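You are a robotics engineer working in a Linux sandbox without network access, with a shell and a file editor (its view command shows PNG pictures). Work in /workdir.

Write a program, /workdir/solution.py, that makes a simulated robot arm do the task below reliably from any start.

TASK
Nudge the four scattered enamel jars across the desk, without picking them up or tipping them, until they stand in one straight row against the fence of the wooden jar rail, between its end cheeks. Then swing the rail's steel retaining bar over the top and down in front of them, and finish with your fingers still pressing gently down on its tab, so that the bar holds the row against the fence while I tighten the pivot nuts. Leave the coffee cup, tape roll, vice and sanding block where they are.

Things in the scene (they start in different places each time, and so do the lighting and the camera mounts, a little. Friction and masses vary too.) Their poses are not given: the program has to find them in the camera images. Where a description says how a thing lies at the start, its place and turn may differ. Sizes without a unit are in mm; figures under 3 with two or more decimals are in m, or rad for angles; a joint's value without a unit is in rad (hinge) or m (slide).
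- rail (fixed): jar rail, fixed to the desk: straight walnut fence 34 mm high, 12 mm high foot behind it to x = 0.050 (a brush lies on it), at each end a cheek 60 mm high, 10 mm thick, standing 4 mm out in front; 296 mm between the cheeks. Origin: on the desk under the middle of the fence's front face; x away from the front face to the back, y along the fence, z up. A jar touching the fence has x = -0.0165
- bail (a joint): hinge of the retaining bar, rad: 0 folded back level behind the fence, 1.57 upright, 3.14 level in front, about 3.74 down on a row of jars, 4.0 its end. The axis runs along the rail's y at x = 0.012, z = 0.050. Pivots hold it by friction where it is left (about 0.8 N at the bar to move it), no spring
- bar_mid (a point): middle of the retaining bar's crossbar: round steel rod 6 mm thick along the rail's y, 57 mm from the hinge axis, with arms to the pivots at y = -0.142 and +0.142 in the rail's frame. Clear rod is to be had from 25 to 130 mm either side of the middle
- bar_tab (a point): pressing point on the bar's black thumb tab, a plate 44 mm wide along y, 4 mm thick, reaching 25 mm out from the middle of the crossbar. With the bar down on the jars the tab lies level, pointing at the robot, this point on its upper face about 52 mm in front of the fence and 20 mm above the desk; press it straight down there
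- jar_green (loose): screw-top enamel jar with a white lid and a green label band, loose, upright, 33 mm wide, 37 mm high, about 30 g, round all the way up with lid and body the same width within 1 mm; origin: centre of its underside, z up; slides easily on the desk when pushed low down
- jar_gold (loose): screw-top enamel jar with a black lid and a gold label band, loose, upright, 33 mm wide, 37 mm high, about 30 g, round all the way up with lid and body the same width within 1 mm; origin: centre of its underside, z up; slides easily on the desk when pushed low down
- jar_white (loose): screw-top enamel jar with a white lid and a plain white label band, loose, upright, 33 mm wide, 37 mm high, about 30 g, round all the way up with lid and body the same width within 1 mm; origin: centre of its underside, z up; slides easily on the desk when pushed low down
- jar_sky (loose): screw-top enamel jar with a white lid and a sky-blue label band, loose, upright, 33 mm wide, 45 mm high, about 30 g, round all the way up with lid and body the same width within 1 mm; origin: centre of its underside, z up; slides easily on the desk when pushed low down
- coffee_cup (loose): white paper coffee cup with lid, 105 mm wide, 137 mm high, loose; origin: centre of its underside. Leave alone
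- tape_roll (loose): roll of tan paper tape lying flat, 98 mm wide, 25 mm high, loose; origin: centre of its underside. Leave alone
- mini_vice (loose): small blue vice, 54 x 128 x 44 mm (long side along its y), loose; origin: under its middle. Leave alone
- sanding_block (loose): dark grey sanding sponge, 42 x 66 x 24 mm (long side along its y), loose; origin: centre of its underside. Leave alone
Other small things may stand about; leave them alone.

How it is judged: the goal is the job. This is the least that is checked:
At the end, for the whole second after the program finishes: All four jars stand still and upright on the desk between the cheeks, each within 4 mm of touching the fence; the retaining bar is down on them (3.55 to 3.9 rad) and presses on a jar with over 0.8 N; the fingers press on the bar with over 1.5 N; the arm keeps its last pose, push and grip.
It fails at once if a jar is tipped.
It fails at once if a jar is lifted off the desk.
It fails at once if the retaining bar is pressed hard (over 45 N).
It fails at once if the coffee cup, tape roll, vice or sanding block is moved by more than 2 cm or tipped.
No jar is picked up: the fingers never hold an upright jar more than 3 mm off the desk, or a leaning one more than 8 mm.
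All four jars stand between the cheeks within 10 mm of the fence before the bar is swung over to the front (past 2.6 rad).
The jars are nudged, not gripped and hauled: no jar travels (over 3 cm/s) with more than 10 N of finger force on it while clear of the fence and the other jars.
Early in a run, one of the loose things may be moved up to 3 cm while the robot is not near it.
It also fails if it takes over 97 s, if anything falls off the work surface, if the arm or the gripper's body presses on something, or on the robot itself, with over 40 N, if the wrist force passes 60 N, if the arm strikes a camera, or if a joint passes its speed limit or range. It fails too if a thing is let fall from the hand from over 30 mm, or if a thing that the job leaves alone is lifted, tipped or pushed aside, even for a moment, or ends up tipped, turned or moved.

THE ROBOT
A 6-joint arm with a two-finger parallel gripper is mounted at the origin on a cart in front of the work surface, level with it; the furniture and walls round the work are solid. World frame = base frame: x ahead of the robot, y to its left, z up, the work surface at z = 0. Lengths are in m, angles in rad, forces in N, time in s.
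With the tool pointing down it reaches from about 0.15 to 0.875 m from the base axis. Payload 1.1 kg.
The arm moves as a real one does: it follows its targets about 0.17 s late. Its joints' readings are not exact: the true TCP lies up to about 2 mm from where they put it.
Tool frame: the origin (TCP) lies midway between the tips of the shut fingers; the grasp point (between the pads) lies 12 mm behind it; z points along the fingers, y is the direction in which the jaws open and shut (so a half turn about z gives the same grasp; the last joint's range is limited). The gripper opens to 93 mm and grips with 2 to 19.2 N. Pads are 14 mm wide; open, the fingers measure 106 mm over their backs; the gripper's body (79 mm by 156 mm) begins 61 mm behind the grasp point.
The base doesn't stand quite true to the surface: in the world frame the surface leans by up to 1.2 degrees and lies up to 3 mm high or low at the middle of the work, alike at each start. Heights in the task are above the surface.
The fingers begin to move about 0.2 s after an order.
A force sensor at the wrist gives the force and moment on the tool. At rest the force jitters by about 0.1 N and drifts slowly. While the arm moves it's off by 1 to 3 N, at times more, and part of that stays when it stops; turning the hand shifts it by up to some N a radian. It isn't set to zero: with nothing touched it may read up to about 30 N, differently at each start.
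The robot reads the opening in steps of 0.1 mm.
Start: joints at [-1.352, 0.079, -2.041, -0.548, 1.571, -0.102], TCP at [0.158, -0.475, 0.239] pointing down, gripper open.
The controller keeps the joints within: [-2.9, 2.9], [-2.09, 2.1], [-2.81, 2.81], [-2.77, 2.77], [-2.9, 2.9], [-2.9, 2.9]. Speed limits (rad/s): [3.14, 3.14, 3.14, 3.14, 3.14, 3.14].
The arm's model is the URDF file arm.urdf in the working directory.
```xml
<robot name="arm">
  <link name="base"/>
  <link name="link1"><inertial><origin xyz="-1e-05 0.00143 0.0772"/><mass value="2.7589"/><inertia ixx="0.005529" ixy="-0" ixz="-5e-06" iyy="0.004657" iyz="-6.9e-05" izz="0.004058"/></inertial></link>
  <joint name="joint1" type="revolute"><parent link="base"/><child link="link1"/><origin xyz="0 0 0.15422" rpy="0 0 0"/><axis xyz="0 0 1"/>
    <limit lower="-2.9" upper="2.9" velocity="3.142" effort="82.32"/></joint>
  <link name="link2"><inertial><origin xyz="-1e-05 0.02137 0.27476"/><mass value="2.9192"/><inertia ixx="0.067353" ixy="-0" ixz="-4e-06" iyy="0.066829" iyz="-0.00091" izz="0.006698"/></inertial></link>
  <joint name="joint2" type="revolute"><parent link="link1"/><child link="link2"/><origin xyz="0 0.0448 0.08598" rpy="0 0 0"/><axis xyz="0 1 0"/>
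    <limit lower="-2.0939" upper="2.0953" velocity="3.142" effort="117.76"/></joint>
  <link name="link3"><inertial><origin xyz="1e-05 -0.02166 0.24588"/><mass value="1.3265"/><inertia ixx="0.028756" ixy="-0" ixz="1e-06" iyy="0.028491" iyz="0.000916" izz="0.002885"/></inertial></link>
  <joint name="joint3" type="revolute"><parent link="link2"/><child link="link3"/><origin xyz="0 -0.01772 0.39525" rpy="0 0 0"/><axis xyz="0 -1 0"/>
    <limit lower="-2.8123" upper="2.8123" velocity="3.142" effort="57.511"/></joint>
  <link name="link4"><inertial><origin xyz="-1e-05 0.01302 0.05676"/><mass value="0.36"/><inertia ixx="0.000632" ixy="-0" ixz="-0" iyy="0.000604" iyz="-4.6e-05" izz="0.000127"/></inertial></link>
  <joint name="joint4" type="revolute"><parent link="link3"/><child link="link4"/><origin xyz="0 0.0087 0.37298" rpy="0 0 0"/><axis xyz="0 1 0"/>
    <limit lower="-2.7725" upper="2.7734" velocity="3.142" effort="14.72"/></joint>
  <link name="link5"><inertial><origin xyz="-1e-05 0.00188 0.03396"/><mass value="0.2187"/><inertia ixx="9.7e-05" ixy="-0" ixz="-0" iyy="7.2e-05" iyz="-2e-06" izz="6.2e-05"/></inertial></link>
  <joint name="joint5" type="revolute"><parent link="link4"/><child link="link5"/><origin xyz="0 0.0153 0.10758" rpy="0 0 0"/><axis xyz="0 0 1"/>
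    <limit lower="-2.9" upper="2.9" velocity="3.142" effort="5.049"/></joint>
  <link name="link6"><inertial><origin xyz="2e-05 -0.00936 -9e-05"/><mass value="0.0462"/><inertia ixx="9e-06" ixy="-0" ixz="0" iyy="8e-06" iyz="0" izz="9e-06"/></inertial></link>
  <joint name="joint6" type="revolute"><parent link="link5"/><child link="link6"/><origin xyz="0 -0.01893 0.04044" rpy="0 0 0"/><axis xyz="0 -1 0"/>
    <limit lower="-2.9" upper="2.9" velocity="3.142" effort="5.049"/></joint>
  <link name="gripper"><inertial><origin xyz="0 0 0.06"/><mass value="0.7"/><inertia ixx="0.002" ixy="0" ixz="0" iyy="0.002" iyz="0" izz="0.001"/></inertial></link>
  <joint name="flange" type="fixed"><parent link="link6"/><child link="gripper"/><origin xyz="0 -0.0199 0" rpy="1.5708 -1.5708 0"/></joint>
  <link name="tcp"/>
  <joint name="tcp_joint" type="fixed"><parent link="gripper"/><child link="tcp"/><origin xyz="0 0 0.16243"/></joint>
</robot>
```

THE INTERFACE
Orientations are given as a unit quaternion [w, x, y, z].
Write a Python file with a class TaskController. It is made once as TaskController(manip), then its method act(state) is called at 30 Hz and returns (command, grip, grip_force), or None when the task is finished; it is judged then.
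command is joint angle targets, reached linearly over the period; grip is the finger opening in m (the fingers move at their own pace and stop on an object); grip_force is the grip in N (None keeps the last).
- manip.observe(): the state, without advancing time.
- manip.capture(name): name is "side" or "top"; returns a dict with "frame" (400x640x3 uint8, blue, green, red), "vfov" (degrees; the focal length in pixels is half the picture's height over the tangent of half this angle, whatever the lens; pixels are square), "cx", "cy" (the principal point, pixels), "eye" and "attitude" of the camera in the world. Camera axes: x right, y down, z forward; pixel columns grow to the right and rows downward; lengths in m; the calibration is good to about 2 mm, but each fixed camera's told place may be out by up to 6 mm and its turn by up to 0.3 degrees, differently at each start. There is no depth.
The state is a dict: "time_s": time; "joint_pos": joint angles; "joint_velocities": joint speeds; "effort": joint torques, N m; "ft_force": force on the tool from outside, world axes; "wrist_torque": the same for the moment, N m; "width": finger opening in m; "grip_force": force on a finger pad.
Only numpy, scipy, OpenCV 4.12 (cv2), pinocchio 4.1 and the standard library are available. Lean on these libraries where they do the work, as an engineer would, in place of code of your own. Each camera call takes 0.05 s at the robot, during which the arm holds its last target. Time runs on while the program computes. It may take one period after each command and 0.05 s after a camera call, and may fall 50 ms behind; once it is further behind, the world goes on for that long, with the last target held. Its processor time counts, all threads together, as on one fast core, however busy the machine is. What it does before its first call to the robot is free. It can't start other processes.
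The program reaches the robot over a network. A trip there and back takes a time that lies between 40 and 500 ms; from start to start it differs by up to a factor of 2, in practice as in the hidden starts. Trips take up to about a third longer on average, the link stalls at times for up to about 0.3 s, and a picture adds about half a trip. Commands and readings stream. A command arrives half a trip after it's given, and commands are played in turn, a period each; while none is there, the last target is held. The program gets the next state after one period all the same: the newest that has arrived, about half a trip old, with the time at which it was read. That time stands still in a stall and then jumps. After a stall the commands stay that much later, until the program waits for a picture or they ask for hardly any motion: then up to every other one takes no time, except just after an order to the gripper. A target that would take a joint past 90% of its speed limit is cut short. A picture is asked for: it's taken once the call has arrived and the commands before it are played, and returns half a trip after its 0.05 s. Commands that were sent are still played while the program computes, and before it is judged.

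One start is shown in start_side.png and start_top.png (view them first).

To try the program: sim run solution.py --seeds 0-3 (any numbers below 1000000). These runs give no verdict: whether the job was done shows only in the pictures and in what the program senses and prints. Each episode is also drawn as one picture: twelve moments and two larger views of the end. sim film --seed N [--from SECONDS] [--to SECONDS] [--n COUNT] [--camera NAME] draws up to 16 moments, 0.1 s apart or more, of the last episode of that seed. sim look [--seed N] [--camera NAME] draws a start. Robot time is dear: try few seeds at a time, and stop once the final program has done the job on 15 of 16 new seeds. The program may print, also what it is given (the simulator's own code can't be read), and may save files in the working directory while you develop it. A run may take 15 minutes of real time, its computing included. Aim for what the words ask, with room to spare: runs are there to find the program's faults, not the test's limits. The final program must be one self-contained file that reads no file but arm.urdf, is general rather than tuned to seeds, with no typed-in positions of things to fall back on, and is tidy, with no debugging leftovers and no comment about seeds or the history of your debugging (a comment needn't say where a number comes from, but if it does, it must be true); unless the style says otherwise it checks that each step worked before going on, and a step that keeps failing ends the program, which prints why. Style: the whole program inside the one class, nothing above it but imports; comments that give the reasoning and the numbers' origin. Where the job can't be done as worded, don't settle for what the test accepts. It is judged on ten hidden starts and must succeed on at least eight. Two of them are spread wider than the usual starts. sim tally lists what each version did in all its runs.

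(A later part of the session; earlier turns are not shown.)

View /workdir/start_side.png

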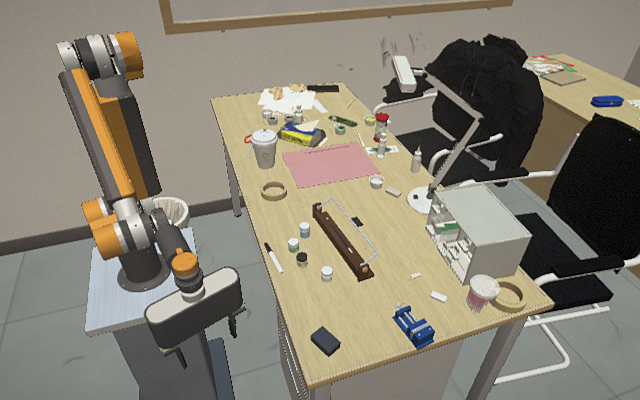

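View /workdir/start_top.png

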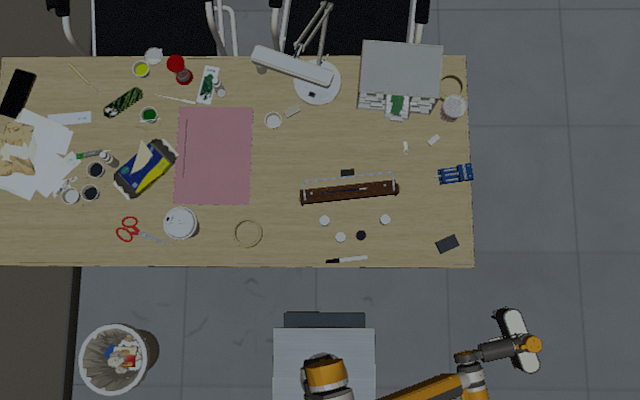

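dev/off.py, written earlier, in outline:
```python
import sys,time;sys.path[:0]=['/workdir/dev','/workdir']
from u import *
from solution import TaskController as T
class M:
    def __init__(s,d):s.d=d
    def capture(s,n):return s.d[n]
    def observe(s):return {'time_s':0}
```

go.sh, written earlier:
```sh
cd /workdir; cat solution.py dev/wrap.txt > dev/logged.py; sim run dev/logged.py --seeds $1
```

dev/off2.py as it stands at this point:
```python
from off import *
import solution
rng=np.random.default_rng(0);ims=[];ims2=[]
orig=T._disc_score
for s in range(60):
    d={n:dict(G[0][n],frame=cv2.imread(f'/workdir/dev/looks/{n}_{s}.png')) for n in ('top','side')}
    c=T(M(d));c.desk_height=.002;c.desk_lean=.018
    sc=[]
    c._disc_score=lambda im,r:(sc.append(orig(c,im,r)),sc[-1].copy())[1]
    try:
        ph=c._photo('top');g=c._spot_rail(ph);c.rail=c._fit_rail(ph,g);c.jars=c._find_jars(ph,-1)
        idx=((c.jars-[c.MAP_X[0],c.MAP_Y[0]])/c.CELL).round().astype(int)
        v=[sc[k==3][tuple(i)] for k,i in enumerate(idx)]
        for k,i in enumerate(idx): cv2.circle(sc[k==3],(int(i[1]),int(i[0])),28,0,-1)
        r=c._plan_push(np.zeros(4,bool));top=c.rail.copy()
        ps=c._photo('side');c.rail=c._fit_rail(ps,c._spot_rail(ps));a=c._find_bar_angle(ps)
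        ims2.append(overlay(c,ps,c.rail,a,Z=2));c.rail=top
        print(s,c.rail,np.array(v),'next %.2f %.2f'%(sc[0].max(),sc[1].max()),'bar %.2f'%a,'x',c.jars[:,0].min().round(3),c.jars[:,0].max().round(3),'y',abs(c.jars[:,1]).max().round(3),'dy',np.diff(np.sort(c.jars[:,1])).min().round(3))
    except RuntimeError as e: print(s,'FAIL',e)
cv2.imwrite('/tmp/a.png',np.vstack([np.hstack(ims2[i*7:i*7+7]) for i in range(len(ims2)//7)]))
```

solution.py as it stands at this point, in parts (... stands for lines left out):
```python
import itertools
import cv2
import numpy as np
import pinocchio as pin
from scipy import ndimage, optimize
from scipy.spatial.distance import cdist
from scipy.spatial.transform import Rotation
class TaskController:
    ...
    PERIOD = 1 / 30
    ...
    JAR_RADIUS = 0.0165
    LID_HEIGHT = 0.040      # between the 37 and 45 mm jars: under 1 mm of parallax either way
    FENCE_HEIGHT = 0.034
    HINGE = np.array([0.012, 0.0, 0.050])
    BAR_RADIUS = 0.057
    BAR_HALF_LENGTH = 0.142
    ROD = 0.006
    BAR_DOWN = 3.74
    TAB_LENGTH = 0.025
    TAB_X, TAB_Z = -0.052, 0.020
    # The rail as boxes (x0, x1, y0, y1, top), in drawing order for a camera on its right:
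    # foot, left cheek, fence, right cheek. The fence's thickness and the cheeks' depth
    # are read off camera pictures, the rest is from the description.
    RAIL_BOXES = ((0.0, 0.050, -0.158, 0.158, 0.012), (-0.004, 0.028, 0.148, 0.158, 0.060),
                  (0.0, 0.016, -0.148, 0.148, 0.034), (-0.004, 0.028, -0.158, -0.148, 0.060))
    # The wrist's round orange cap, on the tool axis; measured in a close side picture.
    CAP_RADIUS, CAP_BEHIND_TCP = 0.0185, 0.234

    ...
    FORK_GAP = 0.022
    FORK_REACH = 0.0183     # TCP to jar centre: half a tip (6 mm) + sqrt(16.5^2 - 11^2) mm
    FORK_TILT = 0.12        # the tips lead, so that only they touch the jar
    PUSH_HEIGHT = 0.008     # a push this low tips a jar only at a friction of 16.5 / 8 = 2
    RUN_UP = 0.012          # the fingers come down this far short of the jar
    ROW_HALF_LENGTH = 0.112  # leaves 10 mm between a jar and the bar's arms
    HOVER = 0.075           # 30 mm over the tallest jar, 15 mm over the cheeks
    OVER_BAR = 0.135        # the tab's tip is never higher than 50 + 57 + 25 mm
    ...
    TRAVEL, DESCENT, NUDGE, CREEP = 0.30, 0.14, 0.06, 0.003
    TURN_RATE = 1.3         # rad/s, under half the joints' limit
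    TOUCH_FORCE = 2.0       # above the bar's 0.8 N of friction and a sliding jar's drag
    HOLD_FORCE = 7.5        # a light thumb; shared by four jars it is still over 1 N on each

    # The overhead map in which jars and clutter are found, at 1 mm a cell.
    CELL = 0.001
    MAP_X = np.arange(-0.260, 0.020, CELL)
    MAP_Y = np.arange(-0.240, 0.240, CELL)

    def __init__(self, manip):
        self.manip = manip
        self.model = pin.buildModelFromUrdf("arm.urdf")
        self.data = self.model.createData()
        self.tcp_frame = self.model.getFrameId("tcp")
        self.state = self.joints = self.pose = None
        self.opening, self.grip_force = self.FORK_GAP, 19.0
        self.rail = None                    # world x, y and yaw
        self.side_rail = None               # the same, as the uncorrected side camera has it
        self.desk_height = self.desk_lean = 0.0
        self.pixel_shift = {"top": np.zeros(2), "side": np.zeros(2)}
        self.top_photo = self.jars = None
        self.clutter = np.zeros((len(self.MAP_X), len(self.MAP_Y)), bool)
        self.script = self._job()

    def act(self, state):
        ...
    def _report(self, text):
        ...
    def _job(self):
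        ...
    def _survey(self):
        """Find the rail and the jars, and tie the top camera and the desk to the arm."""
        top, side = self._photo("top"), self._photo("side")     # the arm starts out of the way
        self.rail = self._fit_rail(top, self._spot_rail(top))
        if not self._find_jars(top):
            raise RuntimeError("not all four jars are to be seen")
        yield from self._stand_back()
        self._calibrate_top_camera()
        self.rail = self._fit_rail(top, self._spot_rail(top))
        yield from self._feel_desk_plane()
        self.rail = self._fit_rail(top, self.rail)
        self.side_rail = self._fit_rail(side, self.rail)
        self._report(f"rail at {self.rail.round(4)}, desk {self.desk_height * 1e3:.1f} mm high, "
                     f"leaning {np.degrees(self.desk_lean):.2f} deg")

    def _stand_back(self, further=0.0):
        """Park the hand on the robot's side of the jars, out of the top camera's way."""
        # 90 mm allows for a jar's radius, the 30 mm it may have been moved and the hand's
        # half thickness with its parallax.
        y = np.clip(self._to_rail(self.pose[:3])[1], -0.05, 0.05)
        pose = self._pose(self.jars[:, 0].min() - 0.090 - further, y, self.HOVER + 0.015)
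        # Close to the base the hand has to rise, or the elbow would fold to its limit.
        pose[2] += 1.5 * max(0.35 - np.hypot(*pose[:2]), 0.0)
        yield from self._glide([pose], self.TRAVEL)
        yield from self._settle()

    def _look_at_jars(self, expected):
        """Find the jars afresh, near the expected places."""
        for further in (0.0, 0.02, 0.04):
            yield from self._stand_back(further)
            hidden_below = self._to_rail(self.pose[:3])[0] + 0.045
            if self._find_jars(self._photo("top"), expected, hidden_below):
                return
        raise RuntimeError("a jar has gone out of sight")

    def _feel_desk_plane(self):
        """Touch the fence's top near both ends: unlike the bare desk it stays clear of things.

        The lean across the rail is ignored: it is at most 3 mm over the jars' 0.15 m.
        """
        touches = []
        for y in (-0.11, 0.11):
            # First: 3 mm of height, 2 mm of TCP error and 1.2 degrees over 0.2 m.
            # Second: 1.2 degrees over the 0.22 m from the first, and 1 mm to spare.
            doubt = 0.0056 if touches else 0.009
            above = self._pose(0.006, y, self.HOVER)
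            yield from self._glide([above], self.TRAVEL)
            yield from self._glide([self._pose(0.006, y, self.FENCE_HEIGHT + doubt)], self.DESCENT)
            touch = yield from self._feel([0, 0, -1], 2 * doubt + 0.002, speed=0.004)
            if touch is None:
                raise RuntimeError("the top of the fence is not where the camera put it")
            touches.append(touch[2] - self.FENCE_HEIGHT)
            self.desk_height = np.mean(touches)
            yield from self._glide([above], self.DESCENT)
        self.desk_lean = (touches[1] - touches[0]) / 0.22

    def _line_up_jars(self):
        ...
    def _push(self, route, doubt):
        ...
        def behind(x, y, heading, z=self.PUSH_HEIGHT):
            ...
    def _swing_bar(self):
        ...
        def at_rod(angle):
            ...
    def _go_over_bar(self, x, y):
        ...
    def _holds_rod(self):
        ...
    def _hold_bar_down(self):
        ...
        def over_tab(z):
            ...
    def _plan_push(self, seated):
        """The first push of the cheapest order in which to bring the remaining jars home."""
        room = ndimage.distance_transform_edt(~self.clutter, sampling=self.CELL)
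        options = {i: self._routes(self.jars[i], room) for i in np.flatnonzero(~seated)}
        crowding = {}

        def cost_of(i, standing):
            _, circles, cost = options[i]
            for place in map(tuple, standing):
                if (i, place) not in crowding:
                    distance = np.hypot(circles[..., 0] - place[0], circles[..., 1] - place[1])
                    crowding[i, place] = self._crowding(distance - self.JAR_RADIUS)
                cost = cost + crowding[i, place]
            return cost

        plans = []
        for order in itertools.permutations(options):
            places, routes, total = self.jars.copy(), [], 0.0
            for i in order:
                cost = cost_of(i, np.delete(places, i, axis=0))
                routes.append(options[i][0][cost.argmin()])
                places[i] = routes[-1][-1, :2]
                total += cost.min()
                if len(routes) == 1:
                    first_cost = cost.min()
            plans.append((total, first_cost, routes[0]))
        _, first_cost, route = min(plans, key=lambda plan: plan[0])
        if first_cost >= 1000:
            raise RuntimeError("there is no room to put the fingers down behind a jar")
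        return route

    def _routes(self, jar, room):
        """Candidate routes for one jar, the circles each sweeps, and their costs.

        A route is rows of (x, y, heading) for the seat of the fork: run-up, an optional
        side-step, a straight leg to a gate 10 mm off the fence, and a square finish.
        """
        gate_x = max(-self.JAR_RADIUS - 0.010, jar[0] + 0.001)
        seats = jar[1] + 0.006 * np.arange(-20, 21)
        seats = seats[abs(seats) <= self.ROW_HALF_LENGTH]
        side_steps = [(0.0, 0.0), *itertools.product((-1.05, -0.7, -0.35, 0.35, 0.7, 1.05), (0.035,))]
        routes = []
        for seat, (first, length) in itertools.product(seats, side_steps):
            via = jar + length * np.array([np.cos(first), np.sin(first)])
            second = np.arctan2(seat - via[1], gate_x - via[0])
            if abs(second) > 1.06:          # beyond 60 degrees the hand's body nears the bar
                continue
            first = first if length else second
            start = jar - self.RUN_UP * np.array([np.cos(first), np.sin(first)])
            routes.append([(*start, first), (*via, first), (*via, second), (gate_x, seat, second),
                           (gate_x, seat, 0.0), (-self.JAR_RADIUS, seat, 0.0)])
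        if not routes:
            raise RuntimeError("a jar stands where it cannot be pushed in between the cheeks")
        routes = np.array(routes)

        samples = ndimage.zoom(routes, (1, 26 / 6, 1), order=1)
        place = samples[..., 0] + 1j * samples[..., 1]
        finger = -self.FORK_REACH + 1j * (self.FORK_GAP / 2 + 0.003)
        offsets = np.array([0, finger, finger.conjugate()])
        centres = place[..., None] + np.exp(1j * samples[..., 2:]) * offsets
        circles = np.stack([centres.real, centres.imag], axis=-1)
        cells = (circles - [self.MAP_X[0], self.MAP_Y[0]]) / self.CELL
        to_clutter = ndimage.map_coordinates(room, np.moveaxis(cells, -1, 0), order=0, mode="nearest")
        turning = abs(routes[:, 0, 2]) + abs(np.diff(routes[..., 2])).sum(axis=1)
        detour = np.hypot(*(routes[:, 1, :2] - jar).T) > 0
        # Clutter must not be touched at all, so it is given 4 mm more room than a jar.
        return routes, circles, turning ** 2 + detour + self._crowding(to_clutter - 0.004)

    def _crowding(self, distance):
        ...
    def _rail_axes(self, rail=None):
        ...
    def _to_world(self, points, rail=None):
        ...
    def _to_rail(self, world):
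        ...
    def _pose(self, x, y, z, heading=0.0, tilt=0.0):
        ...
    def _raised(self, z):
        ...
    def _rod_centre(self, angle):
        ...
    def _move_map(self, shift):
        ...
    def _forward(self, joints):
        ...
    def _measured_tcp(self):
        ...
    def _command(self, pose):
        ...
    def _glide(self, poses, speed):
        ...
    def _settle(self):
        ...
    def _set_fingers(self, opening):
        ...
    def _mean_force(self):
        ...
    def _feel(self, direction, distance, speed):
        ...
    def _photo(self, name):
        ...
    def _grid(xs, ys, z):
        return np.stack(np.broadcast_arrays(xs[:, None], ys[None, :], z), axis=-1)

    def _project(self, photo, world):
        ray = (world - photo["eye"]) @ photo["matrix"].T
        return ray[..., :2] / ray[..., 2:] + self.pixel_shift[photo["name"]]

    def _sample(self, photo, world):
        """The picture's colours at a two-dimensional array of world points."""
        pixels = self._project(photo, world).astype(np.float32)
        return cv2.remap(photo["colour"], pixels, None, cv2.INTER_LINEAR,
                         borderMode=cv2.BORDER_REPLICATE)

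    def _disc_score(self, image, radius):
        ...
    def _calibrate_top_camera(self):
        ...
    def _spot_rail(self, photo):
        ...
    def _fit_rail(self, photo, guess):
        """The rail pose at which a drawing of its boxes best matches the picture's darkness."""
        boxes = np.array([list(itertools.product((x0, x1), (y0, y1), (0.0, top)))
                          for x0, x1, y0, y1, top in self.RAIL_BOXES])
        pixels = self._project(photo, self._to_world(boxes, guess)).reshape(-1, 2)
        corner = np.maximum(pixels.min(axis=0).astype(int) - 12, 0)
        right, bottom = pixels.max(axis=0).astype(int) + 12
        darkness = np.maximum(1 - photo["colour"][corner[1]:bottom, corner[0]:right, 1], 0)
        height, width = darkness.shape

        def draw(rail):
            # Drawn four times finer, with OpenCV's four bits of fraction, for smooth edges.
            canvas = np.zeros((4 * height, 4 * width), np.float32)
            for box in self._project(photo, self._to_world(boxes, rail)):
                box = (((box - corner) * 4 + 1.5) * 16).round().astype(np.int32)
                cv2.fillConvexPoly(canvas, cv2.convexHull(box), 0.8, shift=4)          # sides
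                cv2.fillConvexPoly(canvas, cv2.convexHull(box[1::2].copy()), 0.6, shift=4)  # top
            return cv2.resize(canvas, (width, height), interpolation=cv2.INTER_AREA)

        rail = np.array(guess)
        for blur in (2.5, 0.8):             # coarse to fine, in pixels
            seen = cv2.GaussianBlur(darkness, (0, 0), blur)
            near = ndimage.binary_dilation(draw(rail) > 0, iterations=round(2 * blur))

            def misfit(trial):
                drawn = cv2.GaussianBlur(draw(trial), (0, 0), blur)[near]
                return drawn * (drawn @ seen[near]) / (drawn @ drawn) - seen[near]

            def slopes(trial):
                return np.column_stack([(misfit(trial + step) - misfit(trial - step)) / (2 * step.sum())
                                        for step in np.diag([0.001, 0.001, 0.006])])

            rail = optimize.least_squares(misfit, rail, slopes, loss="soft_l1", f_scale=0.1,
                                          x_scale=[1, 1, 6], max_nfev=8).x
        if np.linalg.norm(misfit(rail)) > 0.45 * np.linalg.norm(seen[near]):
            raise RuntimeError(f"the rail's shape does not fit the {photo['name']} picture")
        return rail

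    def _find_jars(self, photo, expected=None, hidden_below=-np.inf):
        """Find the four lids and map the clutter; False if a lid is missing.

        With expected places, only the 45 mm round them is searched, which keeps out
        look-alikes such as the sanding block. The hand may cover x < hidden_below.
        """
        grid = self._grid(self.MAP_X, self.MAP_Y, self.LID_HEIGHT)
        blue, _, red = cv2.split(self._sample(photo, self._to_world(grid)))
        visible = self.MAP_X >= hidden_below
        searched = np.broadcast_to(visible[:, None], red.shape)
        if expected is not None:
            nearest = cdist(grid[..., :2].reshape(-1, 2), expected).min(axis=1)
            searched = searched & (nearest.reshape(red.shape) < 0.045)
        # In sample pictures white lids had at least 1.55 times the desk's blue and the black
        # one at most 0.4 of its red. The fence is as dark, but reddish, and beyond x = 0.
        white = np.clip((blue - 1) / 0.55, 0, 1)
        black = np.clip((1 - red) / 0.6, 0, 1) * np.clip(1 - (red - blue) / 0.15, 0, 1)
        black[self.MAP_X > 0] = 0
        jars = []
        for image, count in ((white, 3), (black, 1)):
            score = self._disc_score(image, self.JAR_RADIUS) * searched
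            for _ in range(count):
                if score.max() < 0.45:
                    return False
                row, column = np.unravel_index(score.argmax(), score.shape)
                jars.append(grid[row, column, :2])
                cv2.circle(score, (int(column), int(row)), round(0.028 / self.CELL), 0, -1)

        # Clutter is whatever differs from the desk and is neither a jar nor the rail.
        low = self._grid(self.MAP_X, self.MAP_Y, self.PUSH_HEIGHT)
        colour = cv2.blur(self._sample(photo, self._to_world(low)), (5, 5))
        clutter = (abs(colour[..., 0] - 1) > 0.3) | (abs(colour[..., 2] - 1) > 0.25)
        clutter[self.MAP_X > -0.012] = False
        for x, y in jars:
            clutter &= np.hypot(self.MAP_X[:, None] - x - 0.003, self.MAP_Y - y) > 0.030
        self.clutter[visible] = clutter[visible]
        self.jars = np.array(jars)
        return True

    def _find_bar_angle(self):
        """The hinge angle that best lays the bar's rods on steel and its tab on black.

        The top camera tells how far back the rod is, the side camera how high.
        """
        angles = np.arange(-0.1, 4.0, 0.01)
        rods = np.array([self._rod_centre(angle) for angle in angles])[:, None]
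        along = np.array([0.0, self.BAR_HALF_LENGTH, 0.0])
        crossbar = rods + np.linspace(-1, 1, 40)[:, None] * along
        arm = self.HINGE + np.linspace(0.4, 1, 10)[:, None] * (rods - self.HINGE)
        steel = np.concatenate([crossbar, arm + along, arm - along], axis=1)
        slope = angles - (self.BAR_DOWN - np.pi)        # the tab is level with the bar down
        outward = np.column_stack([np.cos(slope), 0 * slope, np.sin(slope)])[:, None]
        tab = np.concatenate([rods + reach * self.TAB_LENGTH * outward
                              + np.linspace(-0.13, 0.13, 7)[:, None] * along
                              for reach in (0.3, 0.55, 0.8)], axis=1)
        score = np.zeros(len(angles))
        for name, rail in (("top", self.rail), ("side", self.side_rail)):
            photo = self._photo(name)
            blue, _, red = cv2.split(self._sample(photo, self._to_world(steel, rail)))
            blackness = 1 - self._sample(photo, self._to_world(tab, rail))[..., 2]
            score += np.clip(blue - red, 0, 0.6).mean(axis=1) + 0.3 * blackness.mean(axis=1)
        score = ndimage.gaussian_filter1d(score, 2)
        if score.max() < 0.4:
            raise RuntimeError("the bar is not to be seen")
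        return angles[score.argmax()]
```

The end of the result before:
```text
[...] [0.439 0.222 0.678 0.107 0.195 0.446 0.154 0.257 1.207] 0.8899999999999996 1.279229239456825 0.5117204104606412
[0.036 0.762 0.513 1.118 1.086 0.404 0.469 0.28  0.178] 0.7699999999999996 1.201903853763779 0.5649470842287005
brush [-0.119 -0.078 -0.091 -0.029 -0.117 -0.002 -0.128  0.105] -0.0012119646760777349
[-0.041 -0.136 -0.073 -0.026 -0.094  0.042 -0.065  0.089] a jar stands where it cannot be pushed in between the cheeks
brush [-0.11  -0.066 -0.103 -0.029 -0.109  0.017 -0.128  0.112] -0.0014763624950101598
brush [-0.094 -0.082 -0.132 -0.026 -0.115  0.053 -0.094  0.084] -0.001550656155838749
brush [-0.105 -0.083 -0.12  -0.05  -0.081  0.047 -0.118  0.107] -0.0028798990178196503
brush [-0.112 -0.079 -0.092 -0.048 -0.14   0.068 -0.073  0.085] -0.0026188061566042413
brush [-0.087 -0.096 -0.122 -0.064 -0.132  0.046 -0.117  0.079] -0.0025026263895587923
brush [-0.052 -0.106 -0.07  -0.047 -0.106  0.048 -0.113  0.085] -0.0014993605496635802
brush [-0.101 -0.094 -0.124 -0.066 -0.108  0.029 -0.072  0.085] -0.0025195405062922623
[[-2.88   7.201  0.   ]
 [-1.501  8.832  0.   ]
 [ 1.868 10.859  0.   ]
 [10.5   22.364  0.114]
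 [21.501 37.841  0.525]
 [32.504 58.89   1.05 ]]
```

```bash
cd /workdir; python3 - <<'E'
s=open('solution.py').read()
def rep(a,b):
    global s
    assert s.count(a)==1,(s.count(a),a); s=s.replace(a,b)
rep("gate 10 mm off","gate 7 mm off")
rep("gate_x = max(-self.JAR_RADIUS - 0.010,","gate_x = max(-self.JAR_RADIUS - 0.007,")
rep("""        seats = seats[abs(seats) <= self.ROW_HALF_LENGTH]
""","""        seats = np.unique(np.clip(seats, -self.ROW_HALF_LENGTH, self.ROW_HALF_LENGTH))
""")
rep("for blur in (2.5, 0.8):             #","for blur in (3.0, 1.5, 0.8):        #")
rep("if score.max() < 0.4:\n            raise RuntimeError(\"the bar","if score.max() < 0.6:\n            raise RuntimeError(\"the bar")
open('solution.py','w').write(s)
E
for s in 0 30 41 58; do sh dev/go.sh $s; done
```

```text
seed 0: ran (67.44 s, 0.45 s of it while the program computed)
  peaks (forces smoothed over 0.04 s; joint_speed as a share of its limit): {'wrist_N': 12.9, 'joint_speed': 0.39}
  printed:
    /workdir/dev/data/r_1799225552754093854.pkl
      3.3 s  top camera out by [3.0, 2.0] mm
     12.8 s  rail at [ 0.5557 -0.1662 -0.1212], desk 0.2 mm high, leaning 1.03 deg
     14.8 s  jars at [[-90.0, 92.0], [-66.0, -96.0], [-64.0, -25.0], [-125.0, 38.0]] mm, 0 seated
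     22.0 s  jar met the fence at [-15.3, 92.0] mm
     23.8 s  jars at [[-18.0, 90.0], [-66.0, -96.0], [-64.0, -25.0], [-125.0, 38.0]] mm, 1 seated
     30.0 s  jar met the fence at [-16.0, -96.0] mm
     31.9 s  jars at [[-17.0, -97.0], [-18.0, 90.0], [-64.0, -25.0], [-125.0, 38.0]] mm, 2 seated
     37.6 s  jar met the fence at [-16.2, -25.1] mm
     39.4 s  jars at [[-17.0, -97.0], [-17.0, -26.0], [-18.0, 90.0], [-125.0, 38.0]] mm, 3 seated
     45.9 s  jar met the fence at [-16.5, 37.9] mm
     47.7 s  jars at [[-17.0, -97.0], [-17.0, -26.0], [-18.0, 90.0], [-19.0, 37.0]] mm, 4 seated
     48.4 s  bar at 0.88 rad
     54.3 s  fingers 5.8 mm apart, rod held: True
     65.3 s  DONE: pressing with 6.5 N, tab 19.2 mm high
seed 0 drawn, picture: /workdir/pics/film_8_0.png
1 run
seed 30: ran (32.52 s, 0.3 s of it while the program computed)
  peaks (forces smoothed over 0.04 s; joint_speed as a share of its limit): {'wrist_N': 8.84, 'joint_speed': 0.48}
  printed:
    /workdir/dev/data/r_1799225621253151788.pkl
      3.5 s  top camera out by [-6.0, -2.0] mm
     11.7 s  rail at [0.6521 0.0313 0.0236], desk 3.8 mm high, leaning 1.05 deg
     13.4 s  jars at [[-68.0, -101.0], [-100.0, 32.0], [-87.0, -39.0], [-80.0, 97.0]] mm, 0 seated
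     22.3 s  jar met the fence at [-16.1, 0.7] mm
     23.8 s  jars at [[-68.0, -101.0], [-100.0, 32.0], [-87.0, -39.0], [-19.0, 1.0]] mm, 1 seated
     29.1 s  jar met the fence at [-17.0, -101.0] mm
     30.7 s  jars at [[-100.0, 32.0], [-18.0, -101.0], [-87.0, -39.0], [-19.0, 1.0]] mm, 2 seated
     30.7 s  STOPPED: there is no room to put the fingers down behind a jar
seed 30 drawn, picture: /workdir/pics/film_9_30.png
1 run
seed 41: ran (63.37 s, 0.49 s of it while the program computed)
  peaks (forces smoothed over 0.04 s; joint_speed as a share of its limit): {'wrist_N': 10.59, 'joint_speed': 0.36}
  printed:
    /workdir/dev/data/r_1799225651276074892.pkl
      3.1 s  top camera out by [-5.0, 3.0] mm
     11.7 s  rail at [ 0.5788 -0.0475  0.0783], desk 2.3 mm high, leaning 1.04 deg
     13.5 s  jars at [[-103.0, -97.0], [-98.0, 35.0], [-122.0, 103.0], [-88.0, -25.0]] mm, 0 seated
     20.6 s  jar met the fence at [-16.6, -97.1] mm
     22.2 s  jars at [[-18.0, -97.0], [-98.0, 35.0], [-122.0, 103.0], [-88.0, -25.0]] mm, 1 seated
     28.1 s  jar met the fence at [-16.8, 35.0] mm
     29.6 s  jars at [[-18.0, -97.0], [-18.0, 34.0], [-122.0, 103.0], [-88.0, -25.0]] mm, 2 seated
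     35.7 s  jar met the fence at [-17.1, 103.0] mm
     37.3 s  jars at [[-18.0, -97.0], [-18.0, 34.0], [-18.0, 102.0], [-88.0, -25.0]] mm, 3 seated
     43.1 s  jar met the fence at [-16.5, -25.0] mm
     44.6 s  jars at [[-18.0, -97.0], [-18.0, 34.0], [-18.0, 102.0], [-20.0, -24.0]] mm, 4 seated
     45.1 s  bar at 0.91 rad
     51.1 s  fingers 5.8 mm apart, rod held: True
     61.5 s  DONE: pressing with 6.6 N, tab 18.9 mm high
seed 41 drawn, picture: /workdir/pics/film_10_41.png
1 run
seed 58: ran (39.89 s, 0.33 s of it while the program computed)
  peaks (forces smoothed over 0.04 s; joint_speed as a share of its limit): {'wrist_N': 8.87, 'joint_speed': 0.3}
  printed:
    /workdir/dev/data/r_1799225716849901454.pkl
      3.1 s  top camera out by [3.0, -1.0] mm
     11.8 s  rail at [ 0.6253 -0.0815 -0.0667], desk 1.7 mm high, leaning 1.04 deg
     13.6 s  jars at [[-114.0, -104.0], [-66.0, -32.0], [-68.0, 96.0], [-101.0, 26.0]] mm, 0 seated
     21.3 s  jar met the fence at [-15.4, -104.0] mm
     22.9 s  jars at [[-17.0, -103.0], [-66.0, -32.0], [-68.0, 96.0], [-101.0, 26.0]] mm, 1 seated
     28.8 s  jar met the fence at [-15.8, -32.0] mm
     30.4 s  jars at [[-17.0, -103.0], [-18.0, -32.0], [-68.0, 96.0], [-101.0, 26.0]] mm, 2 seated
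     36.4 s  jar met the fence at [-15.5, 96.0] mm
     37.9 s  jars at [[-18.0, -32.0], [-17.0, -103.0], [-18.0, 95.0], [-101.0, 26.0]] mm, 3 seated
     37.9 s  STOPPED: there is no room to put the fingers down behind a jar
seed 58 drawn, picture: /workdir/pics/film_11_58.png
1 run
```

```bash
cd /workdir; cat > dev/clut.py <<'E'
from off import *
ims=[]
for k in sys.argv[1:]:
    f=sorted(glob.glob('/workdir/dev/data/r_*'))[int(k)]
    log,shots,fin=pickle.load(open(f,'rb'))
    tops=[s for s in shots if s[0]=='top']
    c=T(M({}));c.__dict__.update(fin);row=[]
    for n in (0,2,len(tops)-1):
        c.manip.d={'top':tops[n][1]};ph=c._photo('top')
        hb=-np.inf if n==0 else c._to_rail(c._forward(tops[n][2]['joint_pos']).translation)[0]+.045
        print(c._find_jars(ph,None,hb),hb)
        im=np.clip(c._sample(ph,c._to_world(c._grid(c.MAP_X,c.MAP_Y,.008)))*128,0,255).astype(np.uint8)
        im[c.clutter]=im[c.clutter]//2+np.array([0,0,127],np.uint8);row.append(im[::-1,::-1])
    ims.append(np.hstack(row))
cv2.imwrite('/tmp/a.png',np.vstack(ims))
E
python3 dev/clut.py -4 -3 -2 -1
```

View /tmp/a.png

```text
True -inf
True -0.17111579132759652
True -0.16999192052266104
True -inf
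True -0.14528678003147083
True -0.14496874886814842
True -inf
True -0.16683346747618866
True -0.13298510782304446
True -inf
True -0.16002903801217738
True -0.14596462413568362
```

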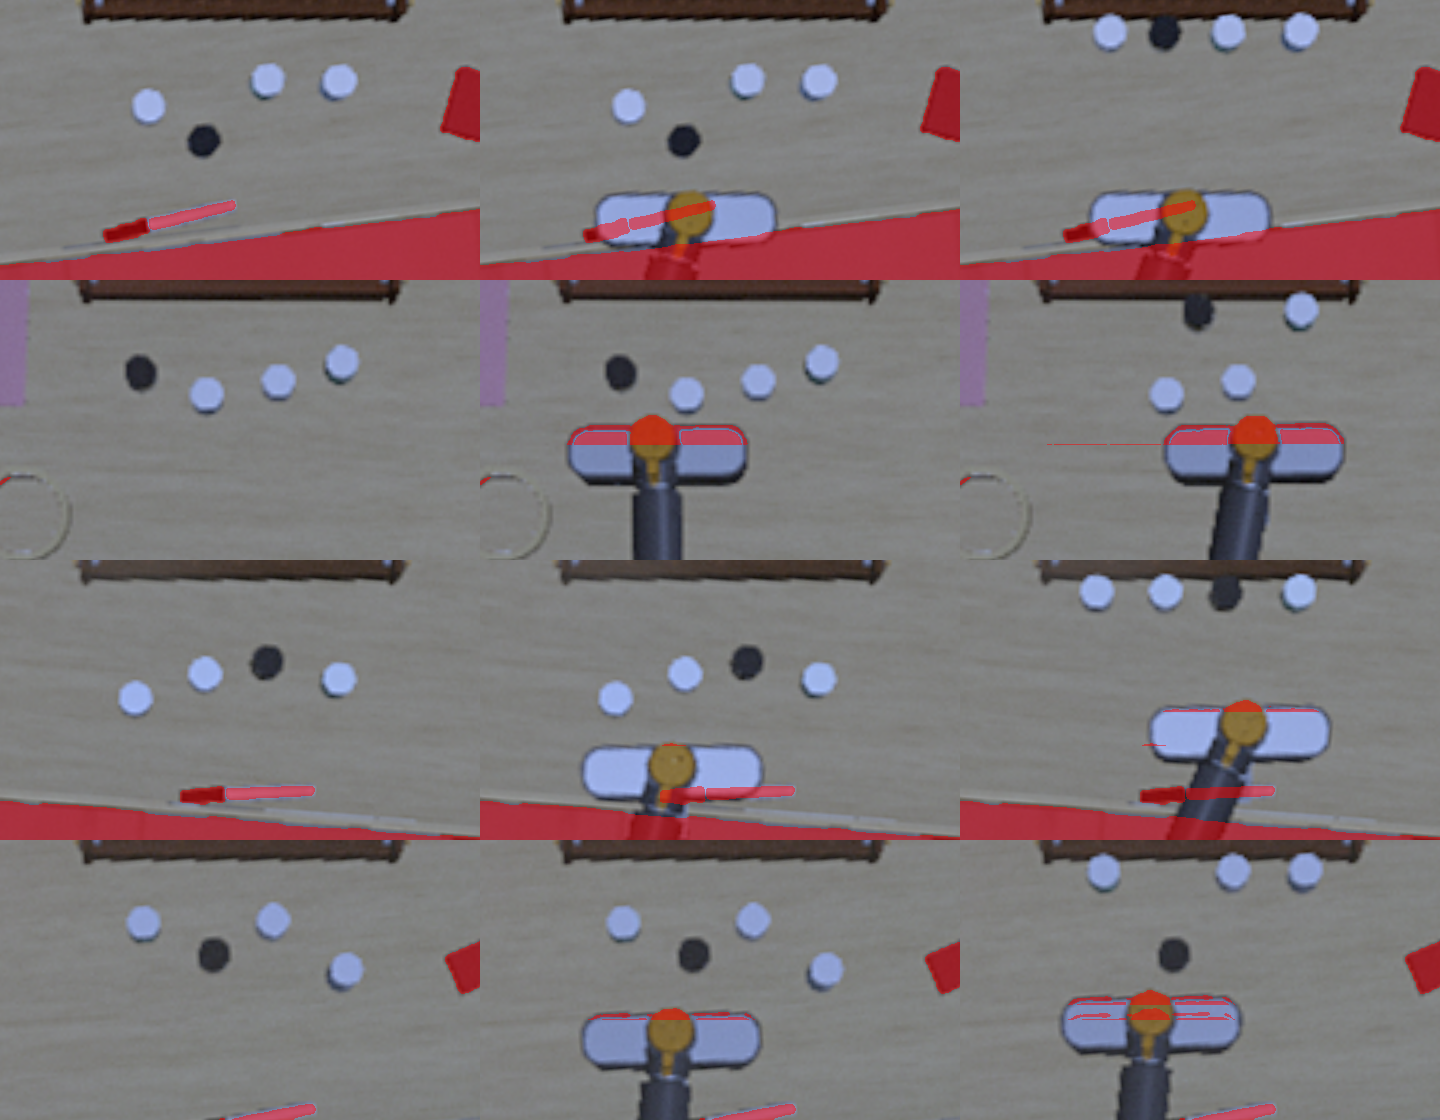

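```bash
cd /workdir; python3 - <<'E'
s=open('solution.py').read()
def rep(a,b):
    global s
    assert s.count(a)==1,(s.count(a),a); s=s.replace(a,b)
def between(a,b,new):
    global s
    i=s.index(a);j=s.index(b,i);s=s[:i]+new+s[j:]
rep("np.arange(-0.260, 0.020, CELL)","np.arange(-0.300, 0.020, CELL)")
rep("np.arange(-0.240, 0.240, CELL)","np.arange(-0.300, 0.300, CELL)")
rep("    TAB_X, TAB_Z = -0.052, 0.020\n","    TAB_X, TAB_Z = -0.052, 0.020\n    TAPE_RADIUS = 0.049\n")
rep("""        self.clutter = np.zeros((len(self.MAP_X), len(self.MAP_Y)), bool)
""","""        self.map = self._grid(self.MAP_X, self.MAP_Y, self.LID_HEIGHT)
        self.marks = np.zeros(self.map.shape, np.float32)       # see _note_marks
""")
rep("""        if not self._find_jars(top):
            raise RuntimeError("not all four jars are to be seen")
""","""        everywhere = np.ones(self.map.shape[:2], bool)
        if not self._find_jars(top, everywhere):
            raise RuntimeError("not all four jars are to be seen")
        self._note_marks(top, everywhere)
""")
between("        # 90 mm allows for","        # Close to the base",'''        # The wrist is to appear 75 mm behind the hindmost jar's centre: that jar's radius,
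        # the 30 mm it may have been moved and the hand's half thickness.
        y = np.clip(self._to_rail(self.pose[:3])[1], -0.05, 0.05)
        spot = self._to_world([self.jars[:, 0].min() - 0.075 - further, y, self.LID_HEIGHT])
        height = self.HOVER + 0.015
        wrist = self._along_sight(spot, height + self.CAP_BEHIND_TCP)
        pose = np.r_[wrist[:2], height, self.rail[2], 0.0]
''')
between("    def _look_at_jars","    def _feel_desk_plane",'''    def _look_at_jars(self, expected):
        """Find the jars afresh, and note any change in the clutter.

        Only the 45 mm round the expected places is searched, which keeps out look-alikes
        such as the sanding block.
        """
        near = cdist(self.map[..., :2].reshape(-1, 2), expected).min(axis=1) < 0.045
        for further in (0.0, 0.02, 0.04):
            yield from self._stand_back(further)
            photo = self._photo("top")
            wrist = self.pose[:3] + [0, 0, self.CAP_BEHIND_TCP]
            x, y, _ = self._to_rail(self._along_sight(wrist, 0.0))
            # The hand reaches 30 mm ahead of the wrist and 95 mm to each side as the camera
            # sees it, and the arm behind it slants towards the base.
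            visible = (self.map[..., 0] > x + 0.035) | (abs(self.map[..., 1] - y) > 0.14)
            if self._find_jars(photo, visible & near.reshape(visible.shape)):
                self._note_marks(photo, visible)
                return
        raise RuntimeError("a jar has gone out of sight")

''')
rep("ndimage.distance_transform_edt(~self.clutter, sampling=self.CELL)","ndimage.distance_transform_edt(~self._clutter(), sampling=self.CELL)")
rep('''    def _sample(self''','''    def _along_sight(self, world, z):
        """The world point at height z that the top camera sees in line with the given one."""
        eye = self.top_photo["eye"]
        return eye + (world - eye) * (z - eye[2]) / (world[2] - eye[2])

    def _sample(self''')
between("    def _find_jars(","        # In sample pictures",'''    def _find_jars(self, photo, searched):
        """Find the four lids in the searched cells of the map; False if one is missing."""
        blue, _, red = cv2.split(self._sample(photo, self._to_world(self.map)))
''')
rep("jars.append(grid[row, column, :2])","jars.append(self.map[row, column, :2])")
between("\n        # Clutter is whatever","    def _find_bar_angle",'''        self.jars = np.array(jars)
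        return True

    def _note_marks(self, photo, visible):
        """Record how the desk differs from bare wood, leaving out the jars and the rail.

        Each cell holds its colour's departure from the desk's in blue and in red, and its
        contrast with its surroundings. Cells that the hand hides keep what was last seen.
        """
        low = self._grid(self.MAP_X, self.MAP_Y, 0.012)     # half way up the tape and the block
        colour = cv2.blur(self._sample(photo, self._to_world(low)), (3, 3))
        contrast = abs(colour - cv2.blur(colour, (15, 15))).max(axis=2)
        marks = np.dstack([abs(colour[..., 0] - 1), abs(colour[..., 2] - 1), contrast])
        marks[self.MAP_X > -0.015] = 0
        for x, y in self.jars:              # parallax smears a jar a few mm towards the fence
            marks[np.hypot(self.map[..., 0] - x - 0.003, self.map[..., 1] - y) < 0.030] = 0
        self.marks[visible] = marks[visible]

    def _clutter(self):
        """The map's cells on which stands something that must be left alone."""
        clutter = ((self.marks[..., 0] > 0.3) | (self.marks[..., 1] > 0.25)).astype(np.uint8)
        clutter = cv2.morphologyEx(clutter, cv2.MORPH_OPEN, np.ones((3, 3)))
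        # The tape roll has the desk's colour and shows only as a faint ring.
        faint = np.minimum(self.marks[..., 2] / 0.06, 1)
        ring = -self._disc_score(faint, self.TAPE_RADIUS - 0.007)
        if ring.max() > 0.3:
            row, column = np.unravel_index(ring.argmax(), ring.shape)
            cv2.circle(clutter, (int(column), int(row)), round(self.TAPE_RADIUS / self.CELL), 1, -1)
        return clutter > 0

''')
open('solution.py','w').write(s)
E
cat > dev/off4.py <<'E'
from off import *
ims=[];o=T._disc_score
for s in range(60):
    d={n:dict(G[0][n],frame=cv2.imread(f'/workdir/dev/looks/{n}_{s}.png')) for n in ('top',)}
    c=T(M(d));c.desk_height=.002;c.desk_lean=.018
    ph=c._photo('top');c.rail=c._fit_rail(ph,c._spot_rail(ph));ev=np.ones(c.map.shape[:2],bool)
    assert c._find_jars(ph,ev);c._note_marks(ph,ev)
    sc=[];c._disc_score=lambda im,r:(sc.append(o(c,im,r)),sc[-1].copy())[1]
    cl=c._clutter();r=-sc[0];i=np.unravel_index(r.argmax(),r.shape);m=r.max();cv2.circle(r,(int(i[1]),int(i[0])),110,0,-1)
    print(s,'%.2f'%m,c.map[i][:2],'next %.2f'%r.max(), 'nearest jar %.3f'%np.linalg.norm(c.jars-c.map[i][:2],axis=1).min())
    im=np.clip(c._sample(ph,c._to_world(c._grid(c.MAP_X,c.MAP_Y,.012)))*128,0,255).astype(np.uint8)
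    im[cl]=im[cl]*.75+np.array([0,0,60],np.uint8);ims.append(cv2.resize(im[::-1,::-1],None,fx=.5,fy=.5,interpolation=cv2.INTER_AREA))
cv2.imwrite('/tmp/a.png',np.vstack([np.hstack(ims[i*6:i*6+6]) for i in range(10)]))
E
OMP_NUM_THREADS=1 python3 dev/off4.py
```

View /tmp/a.png

```text
0 0.24 [-0.281  0.212] next 0.24 nearest jar 0.226
1 0.35 [ 0.019 -0.29 ] next 0.32 nearest jar 0.234
2 0.40 [-0.3    0.189] next 0.25 nearest jar 0.242
3 0.38 [-0.092  0.287] next 0.23 nearest jar 0.185
4 0.32 [-0.219  0.206] next 0.32 nearest jar 0.194
5 0.35 [-0.3    0.081] next 0.29 nearest jar 0.212
6 0.25 [-0.203  0.226] next 0.22 nearest jar 0.154
7 0.35 [ 0.019 -0.299] next 0.29 nearest jar 0.209
8 0.23 [-0.29  -0.257] next 0.22 nearest jar 0.250
9 0.36 [ 0.019 -0.284] next 0.29 nearest jar 0.217
10 0.40 [-0.3  -0.24] next 0.21 nearest jar 0.238
11 0.32 [-0.3   -0.272] next 0.21 nearest jar 0.289
12 0.38 [-0.3    0.006] next 0.31 nearest jar 0.198
13 0.32 [-0.157  0.235] next 0.23 nearest jar 0.136
14 0.36 [-0.204  0.239] next 0.20 nearest jar 0.180
15 0.38 [-0.181  0.298] next 0.35 nearest jar 0.213
16 0.24 [-0.261 -0.18 ] next 0.23 nearest jar 0.168
17 0.42 [-0.195  0.299] next 0.19 nearest jar 0.239
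18 0.37 [-0.173  0.237] next 0.37 nearest jar 0.167
19 0.38 [-0.3    0.145] next 0.23 nearest jar 0.212
20 0.29 [-0.229  0.299] next 0.27 nearest jar 0.233
21 0.23 [-0.164 -0.184] next 0.23 nearest jar 0.137
22 0.25 [-0.205 -0.222] next 0.24 nearest jar 0.199
23 0.37 [-0.3    0.129] next 0.24 nearest jar 0.223
24 0.27 [-0.3   0.07] next 0.21 nearest jar 0.180
25 0.24 [-0.3    0.299] next 0.23 nearest jar 0.311
26 0.35 [ 0.019 -0.276] next 0.24 nearest jar 0.216
27 0.39 [-0.299 -0.068] next 0.33 nearest jar 0.232
28 0.36 [-0.298 -0.3  ] next 0.33 nearest jar 0.289
29 0.36 [-0.3   -0.054] next 0.31 nearest jar 0.185
30 0.31 [-0.212  0.211] next 0.20 nearest jar 0.178
31 0.24 [-0.183 -0.3  ] next 0.23 nearest jar 0.203
32 0.35 [-0.298  0.081] next 0.33 nearest jar 0.187
33 0.33 [-0.296  0.073] next 0.25 nearest jar 0.177
34 0.36 [-0.3   0.09] next 0.35 nearest jar 0.181
35 0.32 [-0.3   -0.184] next 0.27 nearest jar 0.195
36 0.25 [-0.3    0.122] next 0.23 nearest jar 0.209
37 0.33 [-0.163  0.209] next 0.23 nearest jar 0.151
38 0.33 [-0.207  0.221] next 0.20 nearest jar 0.173
39 0.36 [-0.3   0.03] next 0.30 nearest jar 0.191
40 0.31 [-0.3    0.239] next 0.27 nearest jar 0.264
41 0.33 [-0.299 -0.241] next 0.29 nearest jar 0.247
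42 0.33 [-0.3    0.284] next 0.30 nearest jar 0.258
43 0.40 [-0.3    0.035] next 0.27 nearest jar 0.195
44 0.32 [-0.3    0.279] next 0.30 nearest jar 0.296
45 0.34 [-0.131  0.169] next 0.24 nearest jar 0.093
46 0.36 [-0.175  0.292] next 0.20 nearest jar 0.205
47 0.38 [-0.3    0.168] next 0.21 nearest jar 0.230
48 0.27 [-0.12   0.293] next 0.23 nearest jar 0.196
49 0.36 [-0.3   -0.201] next 0.32 nearest jar 0.212
50 0.35 [-0.127  0.261] next 0.31 nearest jar 0.188
51 0.41 [-0.263  0.299] next 0.35 nearest jar 0.254
52 0.32 [-0.176  0.26 ] next 0.31 nearest jar 0.177
53 0.36 [-0.092  0.252] next 0.33 nearest jar 0.166
54 0.38 [-0.194 -0.3  ] next 0.35 nearest jar 0.232
55 0.33 [-0.164  0.213] next 0.24 nearest jar 0.128
56 0.36 [-0.254 -0.295] next 0.36 nearest jar 0.249
57 0.33 [-0.175  0.244] next 0.21 nearest jar 0.163
58 0.32 [-0.3   -0.293] next 0.28 nearest jar 0.267
59 0.35 [-0.179 -0.299] next 0.24 nearest jar 0.204
```

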